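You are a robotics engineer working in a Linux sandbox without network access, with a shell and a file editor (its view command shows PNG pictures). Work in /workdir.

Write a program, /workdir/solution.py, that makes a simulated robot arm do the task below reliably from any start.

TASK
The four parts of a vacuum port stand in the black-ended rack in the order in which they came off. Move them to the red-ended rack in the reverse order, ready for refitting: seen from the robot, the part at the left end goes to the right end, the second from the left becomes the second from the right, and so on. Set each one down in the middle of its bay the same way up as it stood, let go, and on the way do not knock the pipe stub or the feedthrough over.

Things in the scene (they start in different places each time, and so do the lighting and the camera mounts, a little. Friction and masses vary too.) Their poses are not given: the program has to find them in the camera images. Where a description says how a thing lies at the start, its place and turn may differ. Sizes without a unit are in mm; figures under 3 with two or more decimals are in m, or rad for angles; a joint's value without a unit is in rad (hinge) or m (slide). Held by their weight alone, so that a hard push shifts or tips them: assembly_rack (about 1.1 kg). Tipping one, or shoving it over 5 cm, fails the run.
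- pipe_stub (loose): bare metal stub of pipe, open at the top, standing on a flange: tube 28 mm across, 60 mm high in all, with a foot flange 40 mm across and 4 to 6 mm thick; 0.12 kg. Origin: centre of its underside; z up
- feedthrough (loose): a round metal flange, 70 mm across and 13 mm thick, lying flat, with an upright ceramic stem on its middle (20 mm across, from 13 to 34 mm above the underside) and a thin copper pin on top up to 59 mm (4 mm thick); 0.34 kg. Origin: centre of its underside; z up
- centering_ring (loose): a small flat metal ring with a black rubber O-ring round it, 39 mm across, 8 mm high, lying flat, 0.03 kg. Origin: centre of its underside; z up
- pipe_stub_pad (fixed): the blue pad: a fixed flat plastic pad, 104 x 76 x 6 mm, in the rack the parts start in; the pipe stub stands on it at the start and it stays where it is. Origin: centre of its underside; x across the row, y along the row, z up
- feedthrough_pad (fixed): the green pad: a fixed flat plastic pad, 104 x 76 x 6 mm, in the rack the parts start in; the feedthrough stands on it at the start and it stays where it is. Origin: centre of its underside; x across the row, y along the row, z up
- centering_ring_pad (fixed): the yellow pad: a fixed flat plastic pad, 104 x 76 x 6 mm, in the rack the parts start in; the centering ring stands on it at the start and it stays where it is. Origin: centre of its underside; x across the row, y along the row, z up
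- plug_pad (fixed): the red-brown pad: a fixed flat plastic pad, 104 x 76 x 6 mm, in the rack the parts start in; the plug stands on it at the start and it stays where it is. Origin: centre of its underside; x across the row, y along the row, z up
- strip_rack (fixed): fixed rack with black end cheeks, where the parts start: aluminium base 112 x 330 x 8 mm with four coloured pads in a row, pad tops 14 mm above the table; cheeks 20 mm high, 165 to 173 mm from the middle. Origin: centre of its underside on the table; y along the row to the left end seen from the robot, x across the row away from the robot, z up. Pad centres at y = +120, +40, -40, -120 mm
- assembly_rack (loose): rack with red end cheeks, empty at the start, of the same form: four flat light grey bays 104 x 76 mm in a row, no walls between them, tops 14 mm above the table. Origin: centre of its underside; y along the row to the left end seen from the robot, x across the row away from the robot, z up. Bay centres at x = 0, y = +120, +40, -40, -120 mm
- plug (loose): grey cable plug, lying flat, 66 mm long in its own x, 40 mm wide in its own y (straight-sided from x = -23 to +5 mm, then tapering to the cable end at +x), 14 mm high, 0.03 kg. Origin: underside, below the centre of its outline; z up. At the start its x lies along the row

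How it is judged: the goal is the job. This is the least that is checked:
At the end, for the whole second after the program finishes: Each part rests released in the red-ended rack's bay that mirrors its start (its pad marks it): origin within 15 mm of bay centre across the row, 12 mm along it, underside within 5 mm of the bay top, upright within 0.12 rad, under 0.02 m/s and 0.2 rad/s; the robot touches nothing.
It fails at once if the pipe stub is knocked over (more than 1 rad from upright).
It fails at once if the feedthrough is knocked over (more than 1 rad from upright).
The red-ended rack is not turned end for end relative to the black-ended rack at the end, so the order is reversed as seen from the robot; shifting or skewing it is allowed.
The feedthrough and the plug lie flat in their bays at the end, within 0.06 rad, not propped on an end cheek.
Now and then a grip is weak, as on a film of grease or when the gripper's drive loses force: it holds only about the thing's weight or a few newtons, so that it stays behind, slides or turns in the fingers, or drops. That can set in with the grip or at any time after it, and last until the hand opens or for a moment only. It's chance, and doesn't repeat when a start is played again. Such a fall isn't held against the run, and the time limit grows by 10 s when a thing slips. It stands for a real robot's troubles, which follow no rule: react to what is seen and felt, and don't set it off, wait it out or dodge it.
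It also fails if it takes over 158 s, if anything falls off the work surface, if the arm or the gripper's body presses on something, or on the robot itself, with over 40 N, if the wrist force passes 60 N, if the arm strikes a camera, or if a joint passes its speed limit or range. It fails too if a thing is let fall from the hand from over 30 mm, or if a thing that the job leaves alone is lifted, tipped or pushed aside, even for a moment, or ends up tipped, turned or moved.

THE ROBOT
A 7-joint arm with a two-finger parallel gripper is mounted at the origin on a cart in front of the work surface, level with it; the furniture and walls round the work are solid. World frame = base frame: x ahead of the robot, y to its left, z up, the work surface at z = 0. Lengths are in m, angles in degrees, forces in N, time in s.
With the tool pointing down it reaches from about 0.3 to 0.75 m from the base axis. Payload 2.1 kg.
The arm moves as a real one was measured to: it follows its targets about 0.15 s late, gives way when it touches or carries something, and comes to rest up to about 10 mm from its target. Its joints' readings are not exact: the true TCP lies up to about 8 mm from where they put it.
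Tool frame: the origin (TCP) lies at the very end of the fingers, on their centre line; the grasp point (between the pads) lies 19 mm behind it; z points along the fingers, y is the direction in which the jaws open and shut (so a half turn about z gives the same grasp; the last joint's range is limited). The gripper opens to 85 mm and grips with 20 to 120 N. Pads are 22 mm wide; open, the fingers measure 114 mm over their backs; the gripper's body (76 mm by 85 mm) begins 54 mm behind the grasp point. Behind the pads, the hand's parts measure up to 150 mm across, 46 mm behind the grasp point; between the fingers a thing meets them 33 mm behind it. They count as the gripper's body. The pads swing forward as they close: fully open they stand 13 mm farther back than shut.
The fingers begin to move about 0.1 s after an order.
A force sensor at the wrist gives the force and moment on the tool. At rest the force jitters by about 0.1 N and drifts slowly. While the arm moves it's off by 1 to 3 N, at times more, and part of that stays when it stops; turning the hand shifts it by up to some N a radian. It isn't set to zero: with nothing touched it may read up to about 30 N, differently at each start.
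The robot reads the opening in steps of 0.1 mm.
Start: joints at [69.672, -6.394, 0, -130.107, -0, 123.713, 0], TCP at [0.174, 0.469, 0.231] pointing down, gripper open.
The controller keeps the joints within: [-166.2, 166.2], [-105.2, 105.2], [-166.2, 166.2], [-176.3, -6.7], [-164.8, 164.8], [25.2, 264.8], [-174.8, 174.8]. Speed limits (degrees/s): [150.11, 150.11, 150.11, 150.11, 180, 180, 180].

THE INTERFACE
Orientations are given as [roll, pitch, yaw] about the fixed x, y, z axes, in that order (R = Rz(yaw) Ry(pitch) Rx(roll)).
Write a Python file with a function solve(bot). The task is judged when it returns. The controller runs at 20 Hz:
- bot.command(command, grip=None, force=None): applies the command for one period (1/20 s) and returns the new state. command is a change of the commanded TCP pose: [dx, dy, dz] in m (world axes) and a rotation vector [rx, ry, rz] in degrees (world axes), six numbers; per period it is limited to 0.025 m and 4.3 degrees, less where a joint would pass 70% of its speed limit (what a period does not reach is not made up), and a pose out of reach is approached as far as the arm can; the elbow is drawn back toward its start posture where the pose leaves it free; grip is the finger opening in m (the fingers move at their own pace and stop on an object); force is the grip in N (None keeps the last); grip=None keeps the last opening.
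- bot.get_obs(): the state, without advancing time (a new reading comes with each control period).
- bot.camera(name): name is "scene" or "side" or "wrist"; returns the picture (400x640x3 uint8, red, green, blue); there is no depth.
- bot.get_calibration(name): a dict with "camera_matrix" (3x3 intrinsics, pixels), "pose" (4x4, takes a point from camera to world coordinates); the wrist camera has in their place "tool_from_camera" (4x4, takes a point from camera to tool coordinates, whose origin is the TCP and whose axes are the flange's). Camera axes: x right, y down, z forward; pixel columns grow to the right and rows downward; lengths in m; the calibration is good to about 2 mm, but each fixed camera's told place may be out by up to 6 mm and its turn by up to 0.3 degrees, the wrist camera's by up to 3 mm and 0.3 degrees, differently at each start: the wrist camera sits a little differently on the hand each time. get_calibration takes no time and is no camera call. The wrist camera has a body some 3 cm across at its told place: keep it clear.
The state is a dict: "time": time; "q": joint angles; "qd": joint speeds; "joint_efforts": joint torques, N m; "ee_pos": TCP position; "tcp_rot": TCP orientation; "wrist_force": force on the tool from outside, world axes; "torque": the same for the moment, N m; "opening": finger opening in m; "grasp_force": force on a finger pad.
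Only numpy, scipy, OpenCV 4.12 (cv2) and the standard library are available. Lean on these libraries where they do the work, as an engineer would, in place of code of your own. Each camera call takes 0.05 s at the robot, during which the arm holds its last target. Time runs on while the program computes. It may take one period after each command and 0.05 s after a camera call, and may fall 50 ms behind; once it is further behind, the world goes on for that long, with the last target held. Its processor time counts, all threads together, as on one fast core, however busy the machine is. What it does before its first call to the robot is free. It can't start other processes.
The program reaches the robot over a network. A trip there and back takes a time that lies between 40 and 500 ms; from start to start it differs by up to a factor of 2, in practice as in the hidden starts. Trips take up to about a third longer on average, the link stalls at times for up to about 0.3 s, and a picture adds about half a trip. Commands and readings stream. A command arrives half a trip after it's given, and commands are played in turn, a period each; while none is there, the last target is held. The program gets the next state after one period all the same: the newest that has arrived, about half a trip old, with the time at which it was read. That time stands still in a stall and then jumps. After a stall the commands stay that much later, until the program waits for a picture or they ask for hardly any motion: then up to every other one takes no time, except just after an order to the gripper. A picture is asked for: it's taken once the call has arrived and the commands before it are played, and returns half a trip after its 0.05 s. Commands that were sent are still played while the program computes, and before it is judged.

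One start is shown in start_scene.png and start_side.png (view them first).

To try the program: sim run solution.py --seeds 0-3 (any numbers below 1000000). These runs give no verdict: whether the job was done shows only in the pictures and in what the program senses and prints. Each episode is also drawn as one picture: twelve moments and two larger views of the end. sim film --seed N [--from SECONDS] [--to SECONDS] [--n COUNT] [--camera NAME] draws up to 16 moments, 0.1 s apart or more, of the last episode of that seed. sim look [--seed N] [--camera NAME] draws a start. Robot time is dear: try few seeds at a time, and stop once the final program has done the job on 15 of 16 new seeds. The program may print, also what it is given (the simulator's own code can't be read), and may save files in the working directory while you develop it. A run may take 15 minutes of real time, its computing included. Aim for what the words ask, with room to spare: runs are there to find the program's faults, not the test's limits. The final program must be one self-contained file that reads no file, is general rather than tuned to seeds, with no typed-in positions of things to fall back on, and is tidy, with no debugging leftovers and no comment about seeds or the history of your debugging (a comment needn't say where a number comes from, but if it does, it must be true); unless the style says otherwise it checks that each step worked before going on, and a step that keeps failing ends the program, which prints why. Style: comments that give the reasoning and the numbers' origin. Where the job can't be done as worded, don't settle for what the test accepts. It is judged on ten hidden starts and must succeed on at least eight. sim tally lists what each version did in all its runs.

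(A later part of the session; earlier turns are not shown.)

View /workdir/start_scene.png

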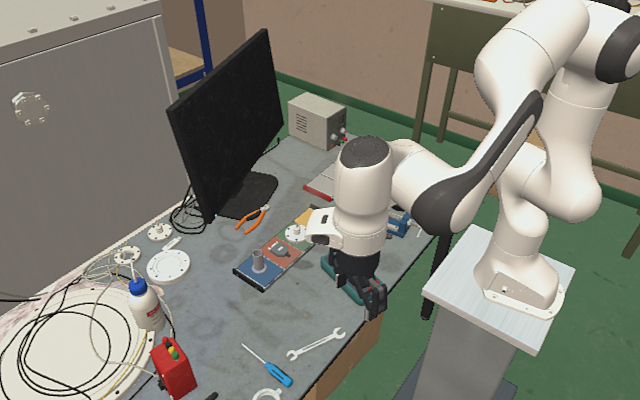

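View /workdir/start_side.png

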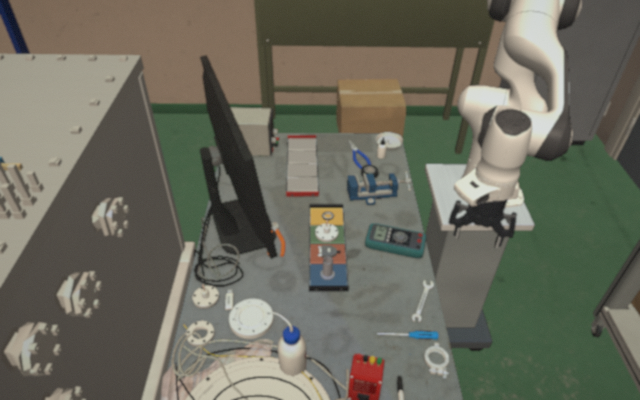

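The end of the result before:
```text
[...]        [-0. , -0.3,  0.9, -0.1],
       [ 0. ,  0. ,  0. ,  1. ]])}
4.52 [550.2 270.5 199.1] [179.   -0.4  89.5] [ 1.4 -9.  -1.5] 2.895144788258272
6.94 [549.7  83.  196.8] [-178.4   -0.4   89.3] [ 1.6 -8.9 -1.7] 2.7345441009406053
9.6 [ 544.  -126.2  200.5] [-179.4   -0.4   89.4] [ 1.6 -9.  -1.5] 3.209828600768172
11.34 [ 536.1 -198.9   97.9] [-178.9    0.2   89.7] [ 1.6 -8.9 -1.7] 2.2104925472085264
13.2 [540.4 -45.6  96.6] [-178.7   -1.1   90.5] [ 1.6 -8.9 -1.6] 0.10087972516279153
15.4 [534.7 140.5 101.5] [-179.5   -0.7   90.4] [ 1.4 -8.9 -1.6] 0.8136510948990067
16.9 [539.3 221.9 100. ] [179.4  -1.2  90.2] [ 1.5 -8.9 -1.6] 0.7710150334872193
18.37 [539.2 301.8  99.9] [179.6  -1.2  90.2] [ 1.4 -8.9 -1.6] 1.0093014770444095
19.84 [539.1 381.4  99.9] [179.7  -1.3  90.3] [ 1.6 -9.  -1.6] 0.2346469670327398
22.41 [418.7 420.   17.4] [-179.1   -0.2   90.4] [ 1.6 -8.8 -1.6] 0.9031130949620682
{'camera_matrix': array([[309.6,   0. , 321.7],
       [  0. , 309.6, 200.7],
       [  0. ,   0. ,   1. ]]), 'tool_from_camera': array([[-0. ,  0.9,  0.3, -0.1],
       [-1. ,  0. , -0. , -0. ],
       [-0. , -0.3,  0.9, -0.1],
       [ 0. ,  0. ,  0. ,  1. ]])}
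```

```bash
cd /workdir; cat > t1.py <<'E'
import pickle,numpy as np,cv2
from scipy.spatial.transform import Rotation as Ro
np.set_printoptions(precision=4,suppress=True)
def P_of(D,k):
    im,o=D['S'][k];c=D['cal']['wrist'];T=np.eye(4);T[:3,:3]=Ro.from_euler('xyz',o['tcp_rot'],degrees=True).as_matrix();T[:3,3]=o['ee_pos']
    return im,c['camera_matrix']@np.linalg.inv(T@c['tool_from_camera'])[:3]
def rect(im,P,c,z,s=.0002,n=600):
    A=np.array([[s,0,c[0]-s*n/2],[0,-s,c[1]+s*n/2],[0,0,z],[0,0,1]])
    return cv2.warpPerspective(im,P@A,(n,n),flags=cv2.INTER_CUBIC|cv2.WARP_INVERSE_MAP)
D0,D1=[pickle.load(open(f'd/p1_{k}.pkl','rb')) for k in (0,1)]
r1=np.hstack([rect(*P_of(D0,6),(.52,.135),.028+.004),rect(*P_of(D0,7),(.53,.215),.027+.004),rect(*P_of(D0,8),(.535,.29),.022+.004)])
r2=np.hstack([rect(*P_of(D1,4),(.595,-.09),.028),rect(*P_of(D1,3),(.595,-.245),.074),rect(*P_of(D1,4),(.595,-.01),.022)])
F=[]
for D in (D0,D1):
    c=D['cal']['wrist'];print(c['tool_from_camera']);P=c['camera_matrix']@np.linalg.inv(c['tool_from_camera'])[:3]
    im=cv2.resize(D['S'][7][0],None,fx=3,fy=3,interpolation=cv2.INTER_CUBIC)
    for x in (-.011,.011):
      for y in(-.0427,.0427):
        for z in (-.013,-.05):
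          u=P@[x,y,z,1];u=(u[:2]/u[2]+.5)*3-.5;cv2.circle(im,tuple(int(round(a)) for a in u),2,(255,0,0),-1)
    F.append(im[720:1080,500:1400])
cv2.imwrite('a.png',np.vstack([r1,r2,np.hstack(F)])[...,::-1])
E
python3 t1.py
```

View /workdir/a.png

```text
[[-0.0004  0.9492  0.3146 -0.0816]
 [-1.      0.     -0.0012 -0.0051]
 [-0.0011 -0.3146  0.9492 -0.143 ]
 [ 0.      0.      0.      1.    ]]
[[-0.0004  0.9492  0.3146 -0.0816]
 [-1.      0.     -0.0012 -0.0051]
 [-0.0011 -0.3146  0.9492 -0.143 ]
 [ 0.      0.      0.      1.    ]]
```

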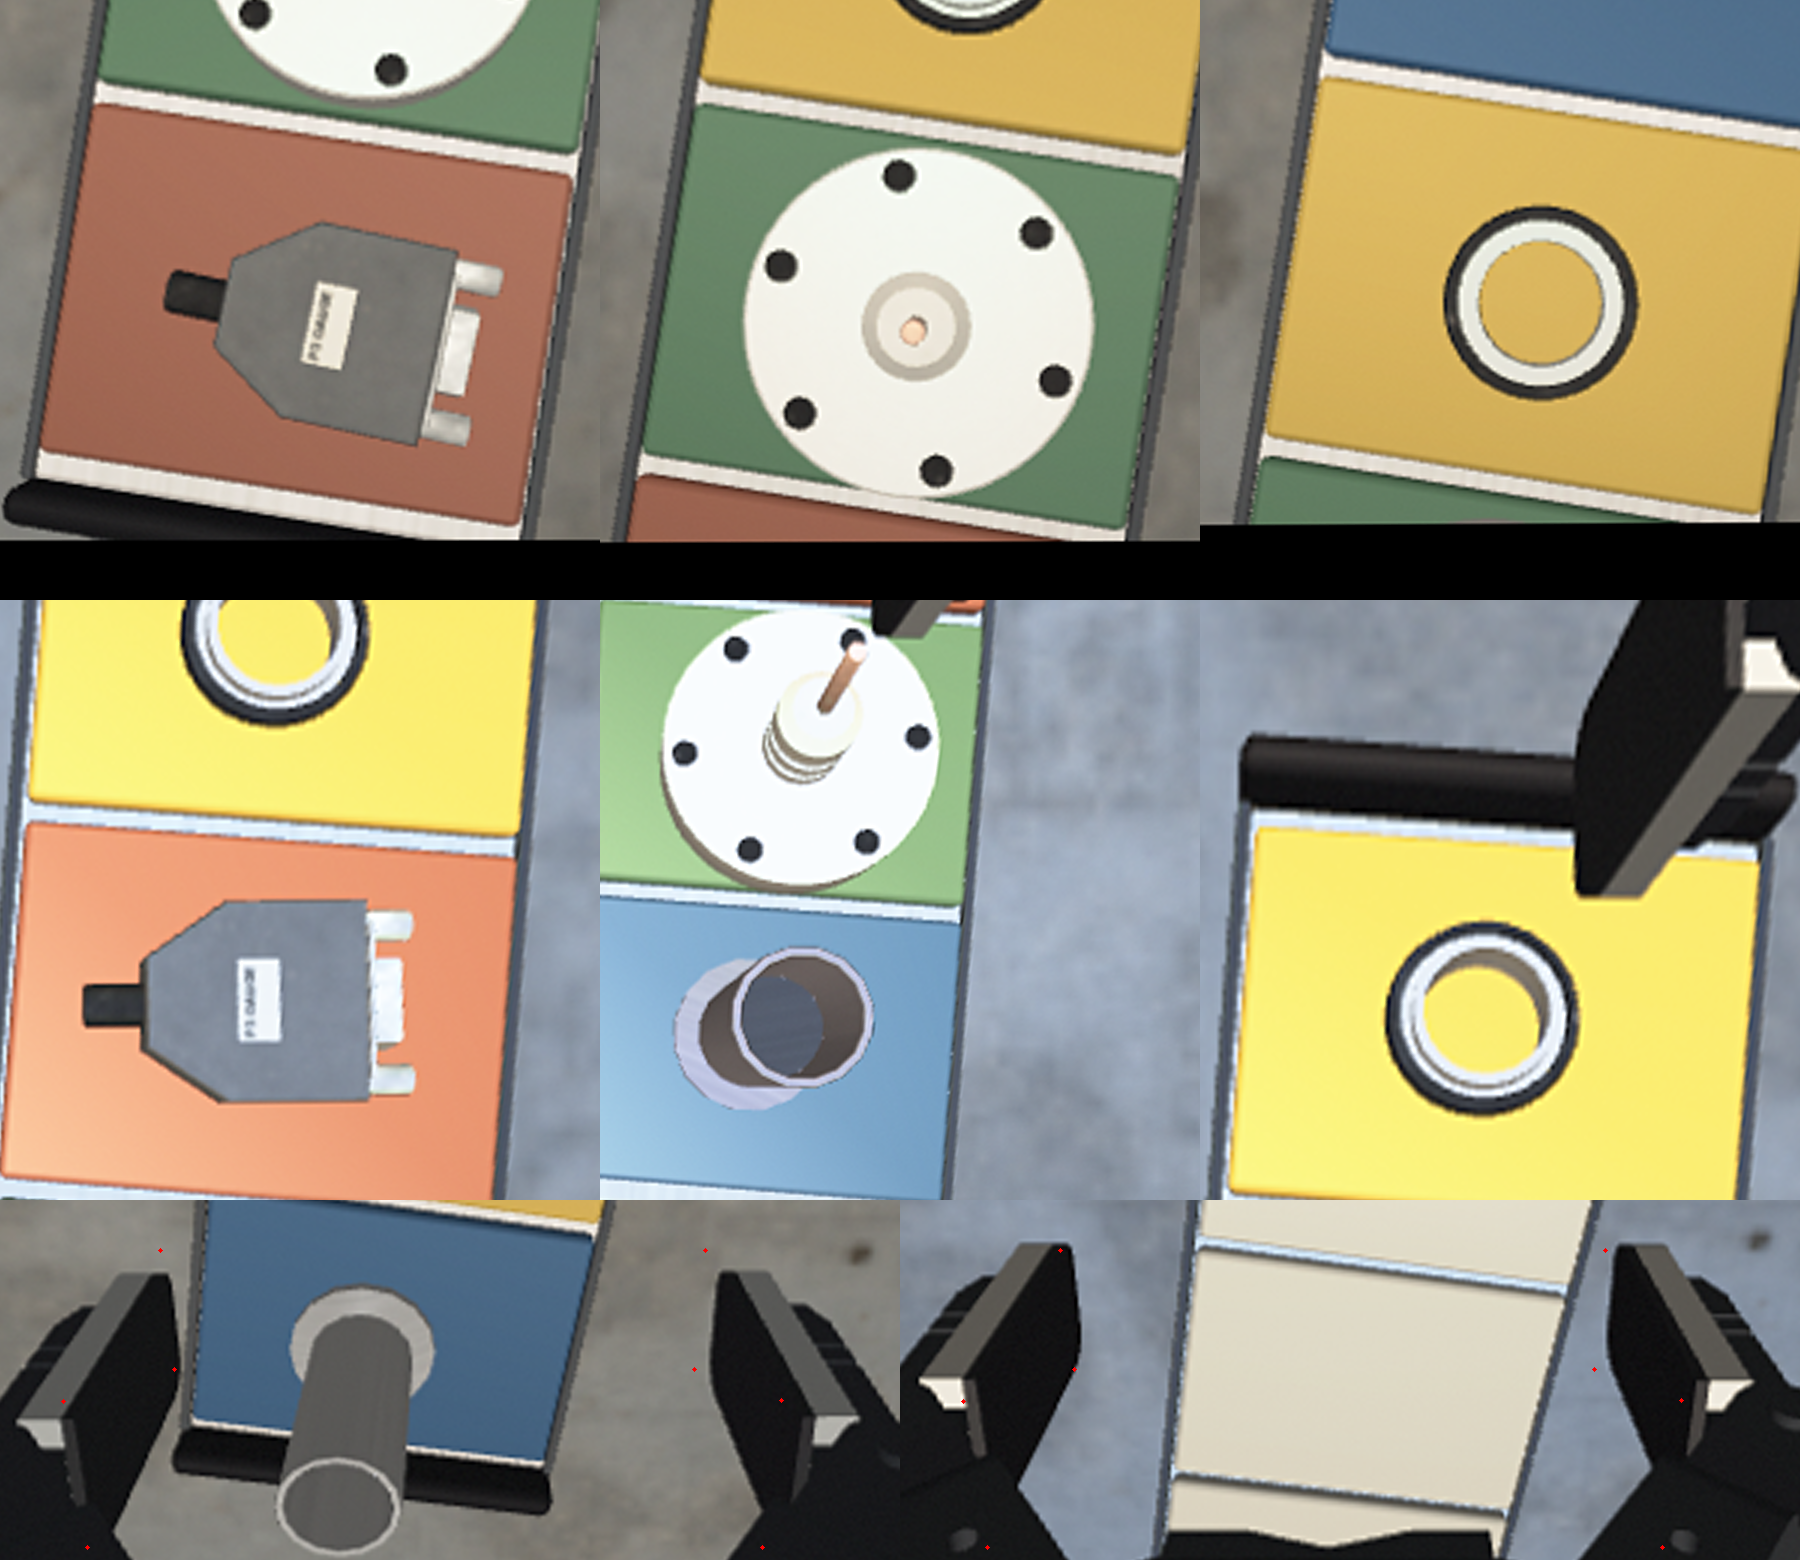

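```bash
cd /workdir; cat > part1.py <<'E'
"""Move the four parts of a vacuum port to the red-ended rack, in reverse order.

The side camera finds both racks roughly; the wrist camera measures them, and
each part, from close by. Every wrist measurement is made in the frame of the
arm's own readings, near the place where it is used, so that the error of those
readings mostly cancels. Each part is gripped, carried low, set down by touch
and then looked at; one that slipped or stands off-centre is picked up again.

Lengths are in m, angles in rad, forces in N. Sizes of racks, parts and hand are
those of the task description unless a comment says otherwise.
"""
from collections import deque
from dataclasses import dataclass, field

import cv2
import numpy as np
from scipy.optimize import least_squares, linear_sum_assignment
from scipy.spatial.transform import Rotation

MM = 0.001
UP = np.array([0.0, 0.0, 1.0])

BAY_Y = np.array([120, 40, -40, -120]) * MM
BAY_HALF = np.array([52, 38]) * MM
BAY_TOP = 14 * MM
CHEEK_Y = 169 * MM
CHEEK_TOP = 20 * MM


class Failure(Exception):
    """A step keeps failing and the job cannot go on."""


def turn(yaw):
    c, s = np.cos(yaw), np.sin(yaw)
    return np.array([[c, -s, 0], [s, c, 0], [0, 0, 1]])


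@dataclass
class Pose:
    """Place and turn of something that lies level."""
    pos: np.ndarray
    yaw: float = 0.0

    def to_world(self, local):
        return self.pos + np.asarray(local) @ turn(self.yaw).T

    def to_local(self, world):
        return (np.asarray(world) - self.pos) @ turn(self.yaw)


# ---------------------------------------------------------------- the parts

def circle(radius, x=0.0, y=0.0):
    a = np.linspace(0, 2 * np.pi, 49)
    return np.c_[x + radius * np.cos(a), y + radius * np.sin(a)]


def outline(*corners):
    return np.array(corners + corners[:1], float)


@dataclass
class Part:
    name: str
    pad_hue: tuple      # hues of its pad after white balance, degrees
    height: float
    radius: float       # of the circle that holds its outline
    grip_width: float
    grip_height: float  # of the finger tips above its underside
    grip_x: float       # where the pads take it, along its own x
    edges: dict         # height -> visible outlines at that height, all in mm
    period: float       # turn after which it looks the same; 0 if round
    pose: Pose = None   # of its origin, where last seen
    slot: int = None    # index of the pad it starts on


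def make_parts():
    """The hues, and the details that the description leaves out (bolt holes, the
    ring's metal, the plug's taper and label), are measured in wrist pictures."""
    holes = [circle(3.2, 29.6 * np.cos(a), 29.6 * np.sin(a)) for a in np.arange(6) * np.pi / 3]
    plug_edges = {
        14: [outline((-23, -20), (5, -20), (21.5, -9), (21.5, 9), (5, 20), (-23, 20)),
             outline((-5.5, -8.5), (3, -8.5), (3, 8.5), (-5.5, 8.5))],
        9: [np.array([(22, -4.3), (33, -4.3), (33, 4.3), (22, 4.3)])]}
    return [
        # Held low on the tube, which still ends 10 mm short of the palm.
        Part("pipe stub", (185, 235), 60 * MM, 20 * MM, 28 * MM, 18 * MM, 0.0,
             {60: [circle(13.3)], 5: [circle(20)]}, 0.0),
        # Held by the stem, as the flange leaves the open jaws only 7 mm a side;
        # the pin ends 9 mm short of the palm.
        Part("feedthrough", (80, 165), 59 * MM, 35 * MM, 20 * MM, 16 * MM, 0.0,
             {13: [circle(35)] + holes}, np.pi / 3),
        # The tips have to reach below the O-ring's equator, 4 mm up.
        Part("centering ring", (34, 68), 8 * MM, 20 * MM, 39 * MM, 1.2 * MM, 0.0,
             {4: [circle(19.5)], 8: [circle(16.2), circle(12.5)]}, 0.0),
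        # The 22 mm pads stay on the straight sides, as near the middle as they can.
        Part("plug", (6, 30), 14 * MM, 38 * MM, 40 * MM, 2.5 * MM, -6 * MM,
             plug_edges, 2 * np.pi),
    ]


# ---------------------------------------------------------------- perception

class View:
    """A picture with the pose of its camera."""

    def __init__(self, image, intrinsics, camera_pose):
        self.image = image.astype(np.float32)
        self.centre = camera_pose[:3, 3]
        self.projection = intrinsics @ np.linalg.inv(camera_pose)[:3]

    def project(self, points):
        h = points @ self.projection[:, :3].T + self.projection[:, 3]
        return h[..., :2] / h[..., 2:]

    def sample(self, points):
        """Colours at a 2-D array of points; NaN outside the picture."""
        uv = self.project(points).astype(np.float32)
        return cv2.remap(self.image, uv, None, cv2.INTER_LINEAR, borderValue=(np.nan,) * 3)

    def plan(self, frame, half, step):
        """Plan view of the level plane through `frame`: columns run along its x,
        rows along its y, `half` = (columns, rows) to either side of its origin."""
        axes = turn(frame.yaw) * step
        corner = frame.pos - axes[:, :2] @ half
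        plane = np.vstack([np.c_[axes[:, :2], corner], [0, 0, 1]])
        return cv2.warpPerspective(
            self.image, self.projection @ plane, tuple(2 * int(h) + 1 for h in half),
            flags=cv2.INTER_LINEAR | cv2.WARP_INVERSE_MAP, borderMode=cv2.BORDER_REPLICATE)


def first_edge(profiles, offsets, contrast):
    """Offset at which each colour profile first departs from its starting colour
    by `contrast` grey levels; NaN where it does not, or does so at once."""
    change = np.linalg.norm(profiles - profiles[:, :2].mean(1, keepdims=True), axis=2)
    after = np.argmax(change > contrast, axis=1)
    rows = np.arange(len(change))
    low, high = change[rows, after - 1], change[rows, after]
    share = (contrast - low) / np.maximum(high - low, 1e-6)
    return np.where(after >= 3, offsets[after - 1] + share * (offsets[1] - offsets[0]), np.nan)


def finger_setback(opening):
    """How far the tips stand behind the TCP. They swing on an arc, here one that
    gives the stated 13 mm when open and is flat near shut."""
    return np.sqrt(0.0575 ** 2 - 0.0055 ** 2) - np.sqrt(0.0575 ** 2 - (opening / 2 - 0.0055) ** 2)


def correct_mount(images, intrinsics, tool_from_camera, opening):
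    """Shift the wrist camera's told place until the black inner faces of the open
    pads lie where the pictures show them. Returns None if they are not found."""
    tip = -finger_setback(opening)
    points, tangents, inward = [], [], []
    for y in (-opening / 2, opening / 2):
        for s in np.linspace(0, 1, 12):
            points += [(-0.006 + 0.012 * s, y, tip), (-0.011, y, tip - 0.006 - 0.026 * s),
                       (0.011, y, tip - 0.006 - 0.016 * s)]
            tangents += [(1, 0, 0), (0, 0, 1), (0, 0, 1)]
            inward += [(0, 0, -1), (1, 0, 0), (-1, 0, 0)]
    points, tangents, inward = (np.array(a, float) for a in (points, tangents, inward))
    # The fingers are the same in all pictures, so the brightest value of each
    # pixel keeps them dark and drops whatever dark thing passed behind them.
    view = View(np.max(images, axis=0), intrinsics, tool_from_camera)
    grey = np.log(cv2.GaussianBlur(view.image.mean(2), (0, 0), 0.6) + 20)
    along = view.project(points + MM * tangents) - view.project(points)
    normal = along[:, ::-1] * [1, -1] / np.linalg.norm(along, axis=1, keepdims=True)
    normal *= -np.sign(np.sum(normal * (view.project(points + MM * inward) - view.project(points)),
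                              axis=1, keepdims=True))

    def brightness(uv):
        return cv2.remap(grey, uv.astype(np.float32), None, cv2.INTER_LINEAR)

    def best_shift(centre, reach, step):
        axis = np.arange(-reach, reach + step / 2, step)
        shifts = centre + np.stack(np.meshgrid(axis, axis, axis), -1).reshape(-1, 3)
        uv = view.project(points - shifts[:, None])
        rise = np.clip(brightness(uv + normal) - brightness(uv - normal), -1, 1).mean(1)
        return shifts[rise.argmax()], rise.max()

    shift, _ = best_shift(np.zeros(3), 6 * MM, 0.75 * MM)
    shift, rise = best_shift(shift, 1 * MM, 0.2 * MM)
    if rise < 0.25:
        return None
    corrected = tool_from_camera.copy()
    corrected[:3, 3] += shift
    return corrected


def colour_masks(plan, parts):
    """One mask for each part's pad colour and a last one for the red cheeks. The
    grey bench fills most of a plan view, so its median gives the white balance."""
    lit = plan[plan.mean(2) > 50]
    white = np.median(lit / lit.mean(1, keepdims=True), axis=0)
    hue, saturation, value = cv2.split(cv2.cvtColor(plan / white, cv2.COLOR_RGB2HSV))
    red = ((hue < 8) | (hue > 340)) & (saturation > 0.5) & (value > 40)
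    coloured = (saturation > 0.17) & (value > 40) & ~red
    masks = [coloured & (hue > p.pad_hue[0]) & (hue < p.pad_hue[1]) for p in parts] + [red]
    return [m.astype(np.float32) for m in masks]


def spot_rack(view, parts, red_ended, near, reach, yaws, step):
    """Rough pose of a rack from its colours, within `reach` (x, y) of `near`.

    Returns the pose (origin at the height of the bays), the share of the expected
    colour found there, and the share of each part's pad colour in each bay."""
    margin = np.ceil(np.array([0.06, 0.18]) / step).astype(int)
    inner = np.ceil(np.array(reach) / step).astype(int)
    half = inner + margin
    masks = colour_masks(view.plan(Pose(near), half, step), parts)
    if red_ended:
        masks, rows, box = masks[-1:], (CHEEK_Y, -CHEEK_Y), (0.112, 0.012)
    else:
        masks, rows, box = masks[:-1], BAY_Y, 2 * BAY_HALF
    box = tuple(int(round(b / step)) | 1 for b in box)
    best = (None, -1.0, None)
    for yaw in yaws:
        spin = cv2.getRotationMatrix2D(tuple(map(float, half)), np.degrees(yaw), 1)
        filled = [cv2.blur(cv2.warpAffine(m, spin, m.shape[::-1]), box) for m in masks]
        tops = [margin[1] + int(round(y / step)) for y in rows]
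        share = np.array([[f[t:t + 2 * inner[1] + 1, margin[0]:-margin[0]] for t in tops]
                          for f in filled]).clip(0)
        # A geometric mean asks for both cheeks, or for all four colours.
        needed = share[0] if red_ended else share.max(1)
        score = needed.prod(0) ** (1 / len(needed))
        row, column = np.unravel_index(score.argmax(), score.shape)
        if score[row, column] > best[1]:
            pos = Pose(near, yaw).to_world([(column - inner[0]) * step, (row - inner[1]) * step, 0])
            best = (Pose(pos, yaw), score[row, column], share[:, :, row, column])
    return best


def bay_outlines():
    """Points on the edges of the four bays, their outward normals and their bays."""
    points, normals, bays = [], [], []
    for bay, y in enumerate(BAY_Y):
        for normal in np.array([(1, 0), (-1, 0), (0, 1), (0, -1)]):
            for s in np.linspace(-0.85, 0.85, 12):
                points.append([*((normal + s * normal[::-1]) * BAY_HALF + (0, y)), 0])
                normals.append([*normal, 0])
                bays.append(bay)
    return np.array(points), np.array(normals, float), np.array(bays)


def fit_rack(view, guess, trust):
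    """Refine a rack's pose, height included, on the edges of its bays. `trust` is
    the likely error of the guess. Returns None if too few edges agree."""
    points, normals, bays = bay_outlines()
    start = np.array([*guess.pos, guess.yaw, 0.0])
    spread = np.array([trust, trust, trust, trust / CHEEK_Y, MM])
    x = start
    for reach in (8 * MM, 5 * MM, 3.5 * MM):
        pose = Pose(x[:3], x[3])
        offsets = np.arange(-reach, reach, 0.4 * MM)
        profiles = view.sample(pose.to_world(points[:, None] + offsets[:, None] * normals[:, None]))
        found = first_edge(profiles, offsets, 24)
        # A profile that does not start on its bay's colour is hidden by a part or a finger.
        for bay in range(4):
            mine = (bays == bay) & np.isfinite(found)
            if mine.any():
                colour = profiles[mine, 0]
                hidden = np.linalg.norm(colour - np.median(colour, axis=0), axis=1) > 45
                found[np.flatnonzero(mine)[hidden | (colour.max(1) < 60)]] = np.nan
        seen = np.isfinite(found)
        if seen.sum() < 30:
            return None
        rays = pose.to_world(points[seen] + found[seen, None] * normals[seen]) - view.centre

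        def misfit(x):
            # x[4] lets all edges shift inward alike, as blur and bevel make them;
            # the height then rests on the pitch of the bays, not on their size.
            hits = view.centre + rays * (x[2] - view.centre[2]) / rays[:, 2:]
            local = Pose(x[:3], x[3]).to_local(hits) - points[seen]
            return np.r_[(np.sum(local * normals[seen], axis=1) + x[4]) / MM, (x - start) / spread]

        fit = least_squares(misfit, x, loss="soft_l1" if reach > 6 * MM else "cauchy",
                            f_scale=0.7, x_scale=spread)
        x = fit.x
    agree = np.abs(fit.fun[:-5]) < 1.2
    across = normals[seen, 0] != 0
    if agree.mean() < 0.5 or min((agree & across).sum(), (agree & ~across).sum()) < 12:
        return None
    return Pose(x[:3], x[3])


def edge_field(view, frame, half):
    """Edge directions on a 1 mm plan view, as (cos, sin) of twice their angle so that
    it does not matter which side is darker. Strong edges count hardly more than
    faint ones, as grey parts have to be found on grey."""
    plan = view.plan(frame, 2 * half, MM / 2)
    gx, gy = (cv2.Sobel(plan, cv2.CV_32F, *d, scale=1 / 8) for d in ((1, 0), (0, 1)))
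    xx, yy, xy = (cv2.GaussianBlur(p.sum(2), (0, 0), 0.8)[::2, ::2]
                  for p in (gx * gx, gy * gy, gx * gy))
    return np.dstack([xx - yy, 2 * xy]) / (xx + yy + 5.0 ** 2)[..., None]


def edge_template(lines, yaw, half):
    """The edge field that the outlines would give, weighted by their length."""
    template = np.zeros((2 * half + 1, 2 * half + 1, 2), np.float32)
    total = 0.0
    for line in lines:
        line = line @ turn(yaw)[:2, :2].T
        run = np.r_[0, np.cumsum(np.linalg.norm(np.diff(line, axis=0), axis=1))]
        stations = np.linspace(0, run[-1], int(3 * run[-1]))
        dense = np.c_[np.interp(stations, run, line[:, 0]), np.interp(stations, run, line[:, 1])]
        dx, dy = np.diff(dense, axis=0).T
        angle = 2 * np.arctan2(dx, -dy)
        column, row = np.rint((dense[1:] + dense[:-1]) / 2 + half).astype(int).T
        np.add.at(template, (row, column), np.c_[np.cos(angle), np.sin(angle)] * stations[1])
        total += run[-1]
    return template, total


def peak_offset(before, peak, after):
    """Top of the parabola through three equally spaced samples."""
    return float(np.clip((after - before) / max(2 * (2 * peak - before - after), 1e-9), -0.5, 0.5))


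def match_part(view, part, near, reach, others=()):
    """Best pose of an upright part whose underside is level with `near` and within
    `reach` of it, and its score: 1 if all of its edges show. Places taken by
    `others` are left out."""
    size, span = int(part.radius / MM) + 2, int(reach / MM)
    half = np.array([size + span] * 2)
    fields = {h: edge_field(view, Pose(near + h * MM * UP), half) for h in part.edges}
    step = np.radians(4)
    yaws = np.arange(max(1, round(part.period / step))) * step
    scores = []
    for yaw in yaws:
        layers = [(fields[h], *edge_template(lines, yaw, size)) for h, lines in part.edges.items()]
        scores.append(sum(cv2.matchTemplate(f, t, cv2.TM_CCORR) for f, t, _ in layers)
                      / sum(length for _, _, length in layers))
    scores = np.array(scores)
    grid = np.stack(np.meshgrid(*[np.arange(-span, span + 1) * MM] * 2), -1) + near[:2]
    free = np.zeros(grid.shape[:2], bool)
    free[1:-1, 1:-1] = True
    for other in others:
        free &= np.linalg.norm(grid - other.pose.pos[:2], axis=2) > 20 * MM
    k, row, column = np.unravel_index(np.where(free, scores, -1).argmax(), scores.shape)
    fine = [peak_offset(*scores[k, row, column - 1:column + 2]),
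            peak_offset(*scores[k, row - 1:row + 2, column])]
    by_yaw = scores[:, row - 1:row + 2, column - 1:column + 2].max((1, 2))
    yaw = yaws[k] + step * peak_offset(*by_yaw.take([k - 1, k, k + 1], mode="wrap"))
    return Pose(np.r_[grid[row, column] + np.array(fine) * MM, near[2]], yaw), scores[k, row, column]
E
cat > t2.py <<'E'
import pickle,time
from part1 import *
np.set_printoptions(precision=2,suppress=True,linewidth=200)
parts=make_parts()
for k in (0,1):
    D=pickle.load(open(f'd/p1_{k}.pkl','rb'));c=D['cal']
    v=View(D['side'],c['side']['camera_matrix'],c['side']['pose']);R={}
    for red in (0,1):
        t=time.time();p,s,sh=spot_rack(v,parts,red,np.array([.52,.05,.014]),(.2,.42),np.radians(np.arange(-30,31,3)),.004);print(red,p.pos*1e3,np.degrees(p.yaw),s,time.time()-t);R[red]=p
        if not red: print(sh);slots=linear_sum_assignment(-sh)[1]
    K=c['wrist']['camera_matrix'];T0=c['wrist']['tool_from_camera']
    for ims in ([0],[2],[4],[6],[0,2]):
        t=time.time();T=correct_mount([D['S'][i][0] for i in ims],K,T0,.0854);print('mount',(T-T0)[:3,3]*1e3,time.time()-t)
    def V(i):
        im,o=D['S'][i];W=np.eye(4);W[:3,:3]=Rotation.from_euler('xyz',o['tcp_rot'],degrees=True).as_matrix();W[:3,3]=o['ee_pos'];return View(im,K,W@T)
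    for red in (0,1):
        i=0 if R[red].pos[1]>.1 else 2
        t=time.time();p,s,sh=spot_rack(V(i),parts,red,R[red].pos,(.03,.03),R[red].yaw+np.radians(np.arange(-6,7,1.5)),.002);print('wrist',red,p.pos*1e3,np.degrees(p.yaw),s,time.time()-t)
        t=time.time();p=fit_rack(V(i),p,.008);print(' fit',p.pos*1e3,np.degrees(p.yaw),time.time()-t)
        for j in ((5,6,7,8) if i==0 else (3,4)):
            q=fit_rack(V(j),p,.002);print('  close',j,q and (q.pos*1e3,np.degrees(q.yaw)))
            if not red and q:
                for pt,sl in zip(parts,slots):
                    b=q.to_world([0,BAY_Y[sl],0]);uv=V(j).project(b)
                    if 40<uv[1]<290:
                        t=time.time();m,s=match_part(V(j),pt,b,.025);print('     ',pt.name,q.to_local(m.pos)*1e3,np.degrees(m.yaw),s,time.time()-t,'others',[round(float(match_part(V(j),o,b,.06)[1]),2) for o in parts if o is not pt])
E
OMP_NUM_THREADS=1 python3 t2.py
```

```text
0 [533.41 262.52  14.  ] -9.0 0.581142 0.0724790096282959
[[0.75 0.   0.   0.  ]
 [0.   0.   0.27 0.  ]
 [0.   0.87 0.02 0.  ]
 [0.   0.   0.   0.64]]
1 [ 577.76 -116.88   14.  ] 6.000000000000001 0.67411226 0.019608497619628906
mount [0.35 2.05 1.9 ] 0.0971527099609375
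mount [0.55 2.05 2.05] 0.0684959888458252
mount [0.15 2.05 1.7 ] 0.06292033195495605
mount [-0.05  1.85  1.65] 0.05713486671447754
mount [0.35 2.05 1.85] 0.048387765884399414
wrist 0 [541.72 251.08  14.  ] -9.0 0.6580733 0.01619577407836914
 fit [541.49 250.56  18.88] -9.057479034703524 0.02474188804626465
  close 5 (array([541.96, 250.11,  17.47]), np.float64(-8.883583228067993))
      feedthrough [  1.78 -41.12   0.  ] 37.62397029530742 0.8315687998787981 0.0718088150024414 others [0.47, 0.25, 0.37]
      plug [   4.89 -121.49    0.  ] 168.45247321484254 0.7923344957715417 0.5779616832733154 others [0.27, 0.26, 0.25]
  close 6 (array([541.04, 251.07,  18.04]), np.float64(-8.967331316138008))
      feedthrough [  1.81 -40.91   0.  ] 37.40445441064467 0.9090839749438676 0.06339764595031738 others [0.36, 0.25, 0.33]
      centering ring [-0.16 38.39  0.  ] 0.0 0.9374230785564265 0.013631820678710938 others [0.62, 0.29, 0.34]
      plug [   4.92 -121.18    0.  ] 167.95183350588403 0.8352255994526929 0.5114691257476807 others [0.36, 0.27, 0.25]
  close 7 (array([540.13, 251.66,  18.57]), np.float64(-8.929271690980244))
      pipe stub [  5.33 123.65   0.  ] 0.0 0.7540983790172218 0.014268636703491211 others [0.22, 0.56, 0.37]
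      feedthrough [  1.82 -40.95   0.  ] 37.14775395042221 0.9321857537450083 0.06714129447937012 others [0.42, 0.25, 0.33]
      centering ring [-0.11 38.26  0.  ] 0.0 0.9633054044032615 0.012285947799682617 others [0.56, 0.28, 0.33]
  close 8 (array([539.08, 252.03,  18.82]), np.float64(-9.00523224646966))
      pipe stub [  5.41 123.55   0.  ] 0.0 0.6854252352242874 0.014458894729614258 others [0.27, 0.61, 0.33]
      centering ring [-0.1  38.37  0.  ] 0.0 0.9655193487902192 0.013581991195678711 others [0.93, 0.28, 0.34]
wrist 1 [ 547.76 -146.88   14.  ] 0.0 0.0 0.00807809829711914
Traceback (most recent call last):
  File "/workdir/t2.py", line 19, in <module>
    t=time.time();p=fit_rack(V(i),p,.008);print(' fit',p.pos*1e3,np.degrees(p.yaw),time.time()-t)
                                                       ^^^^^
AttributeError: 'NoneType' object has no attribute 'pos'
```

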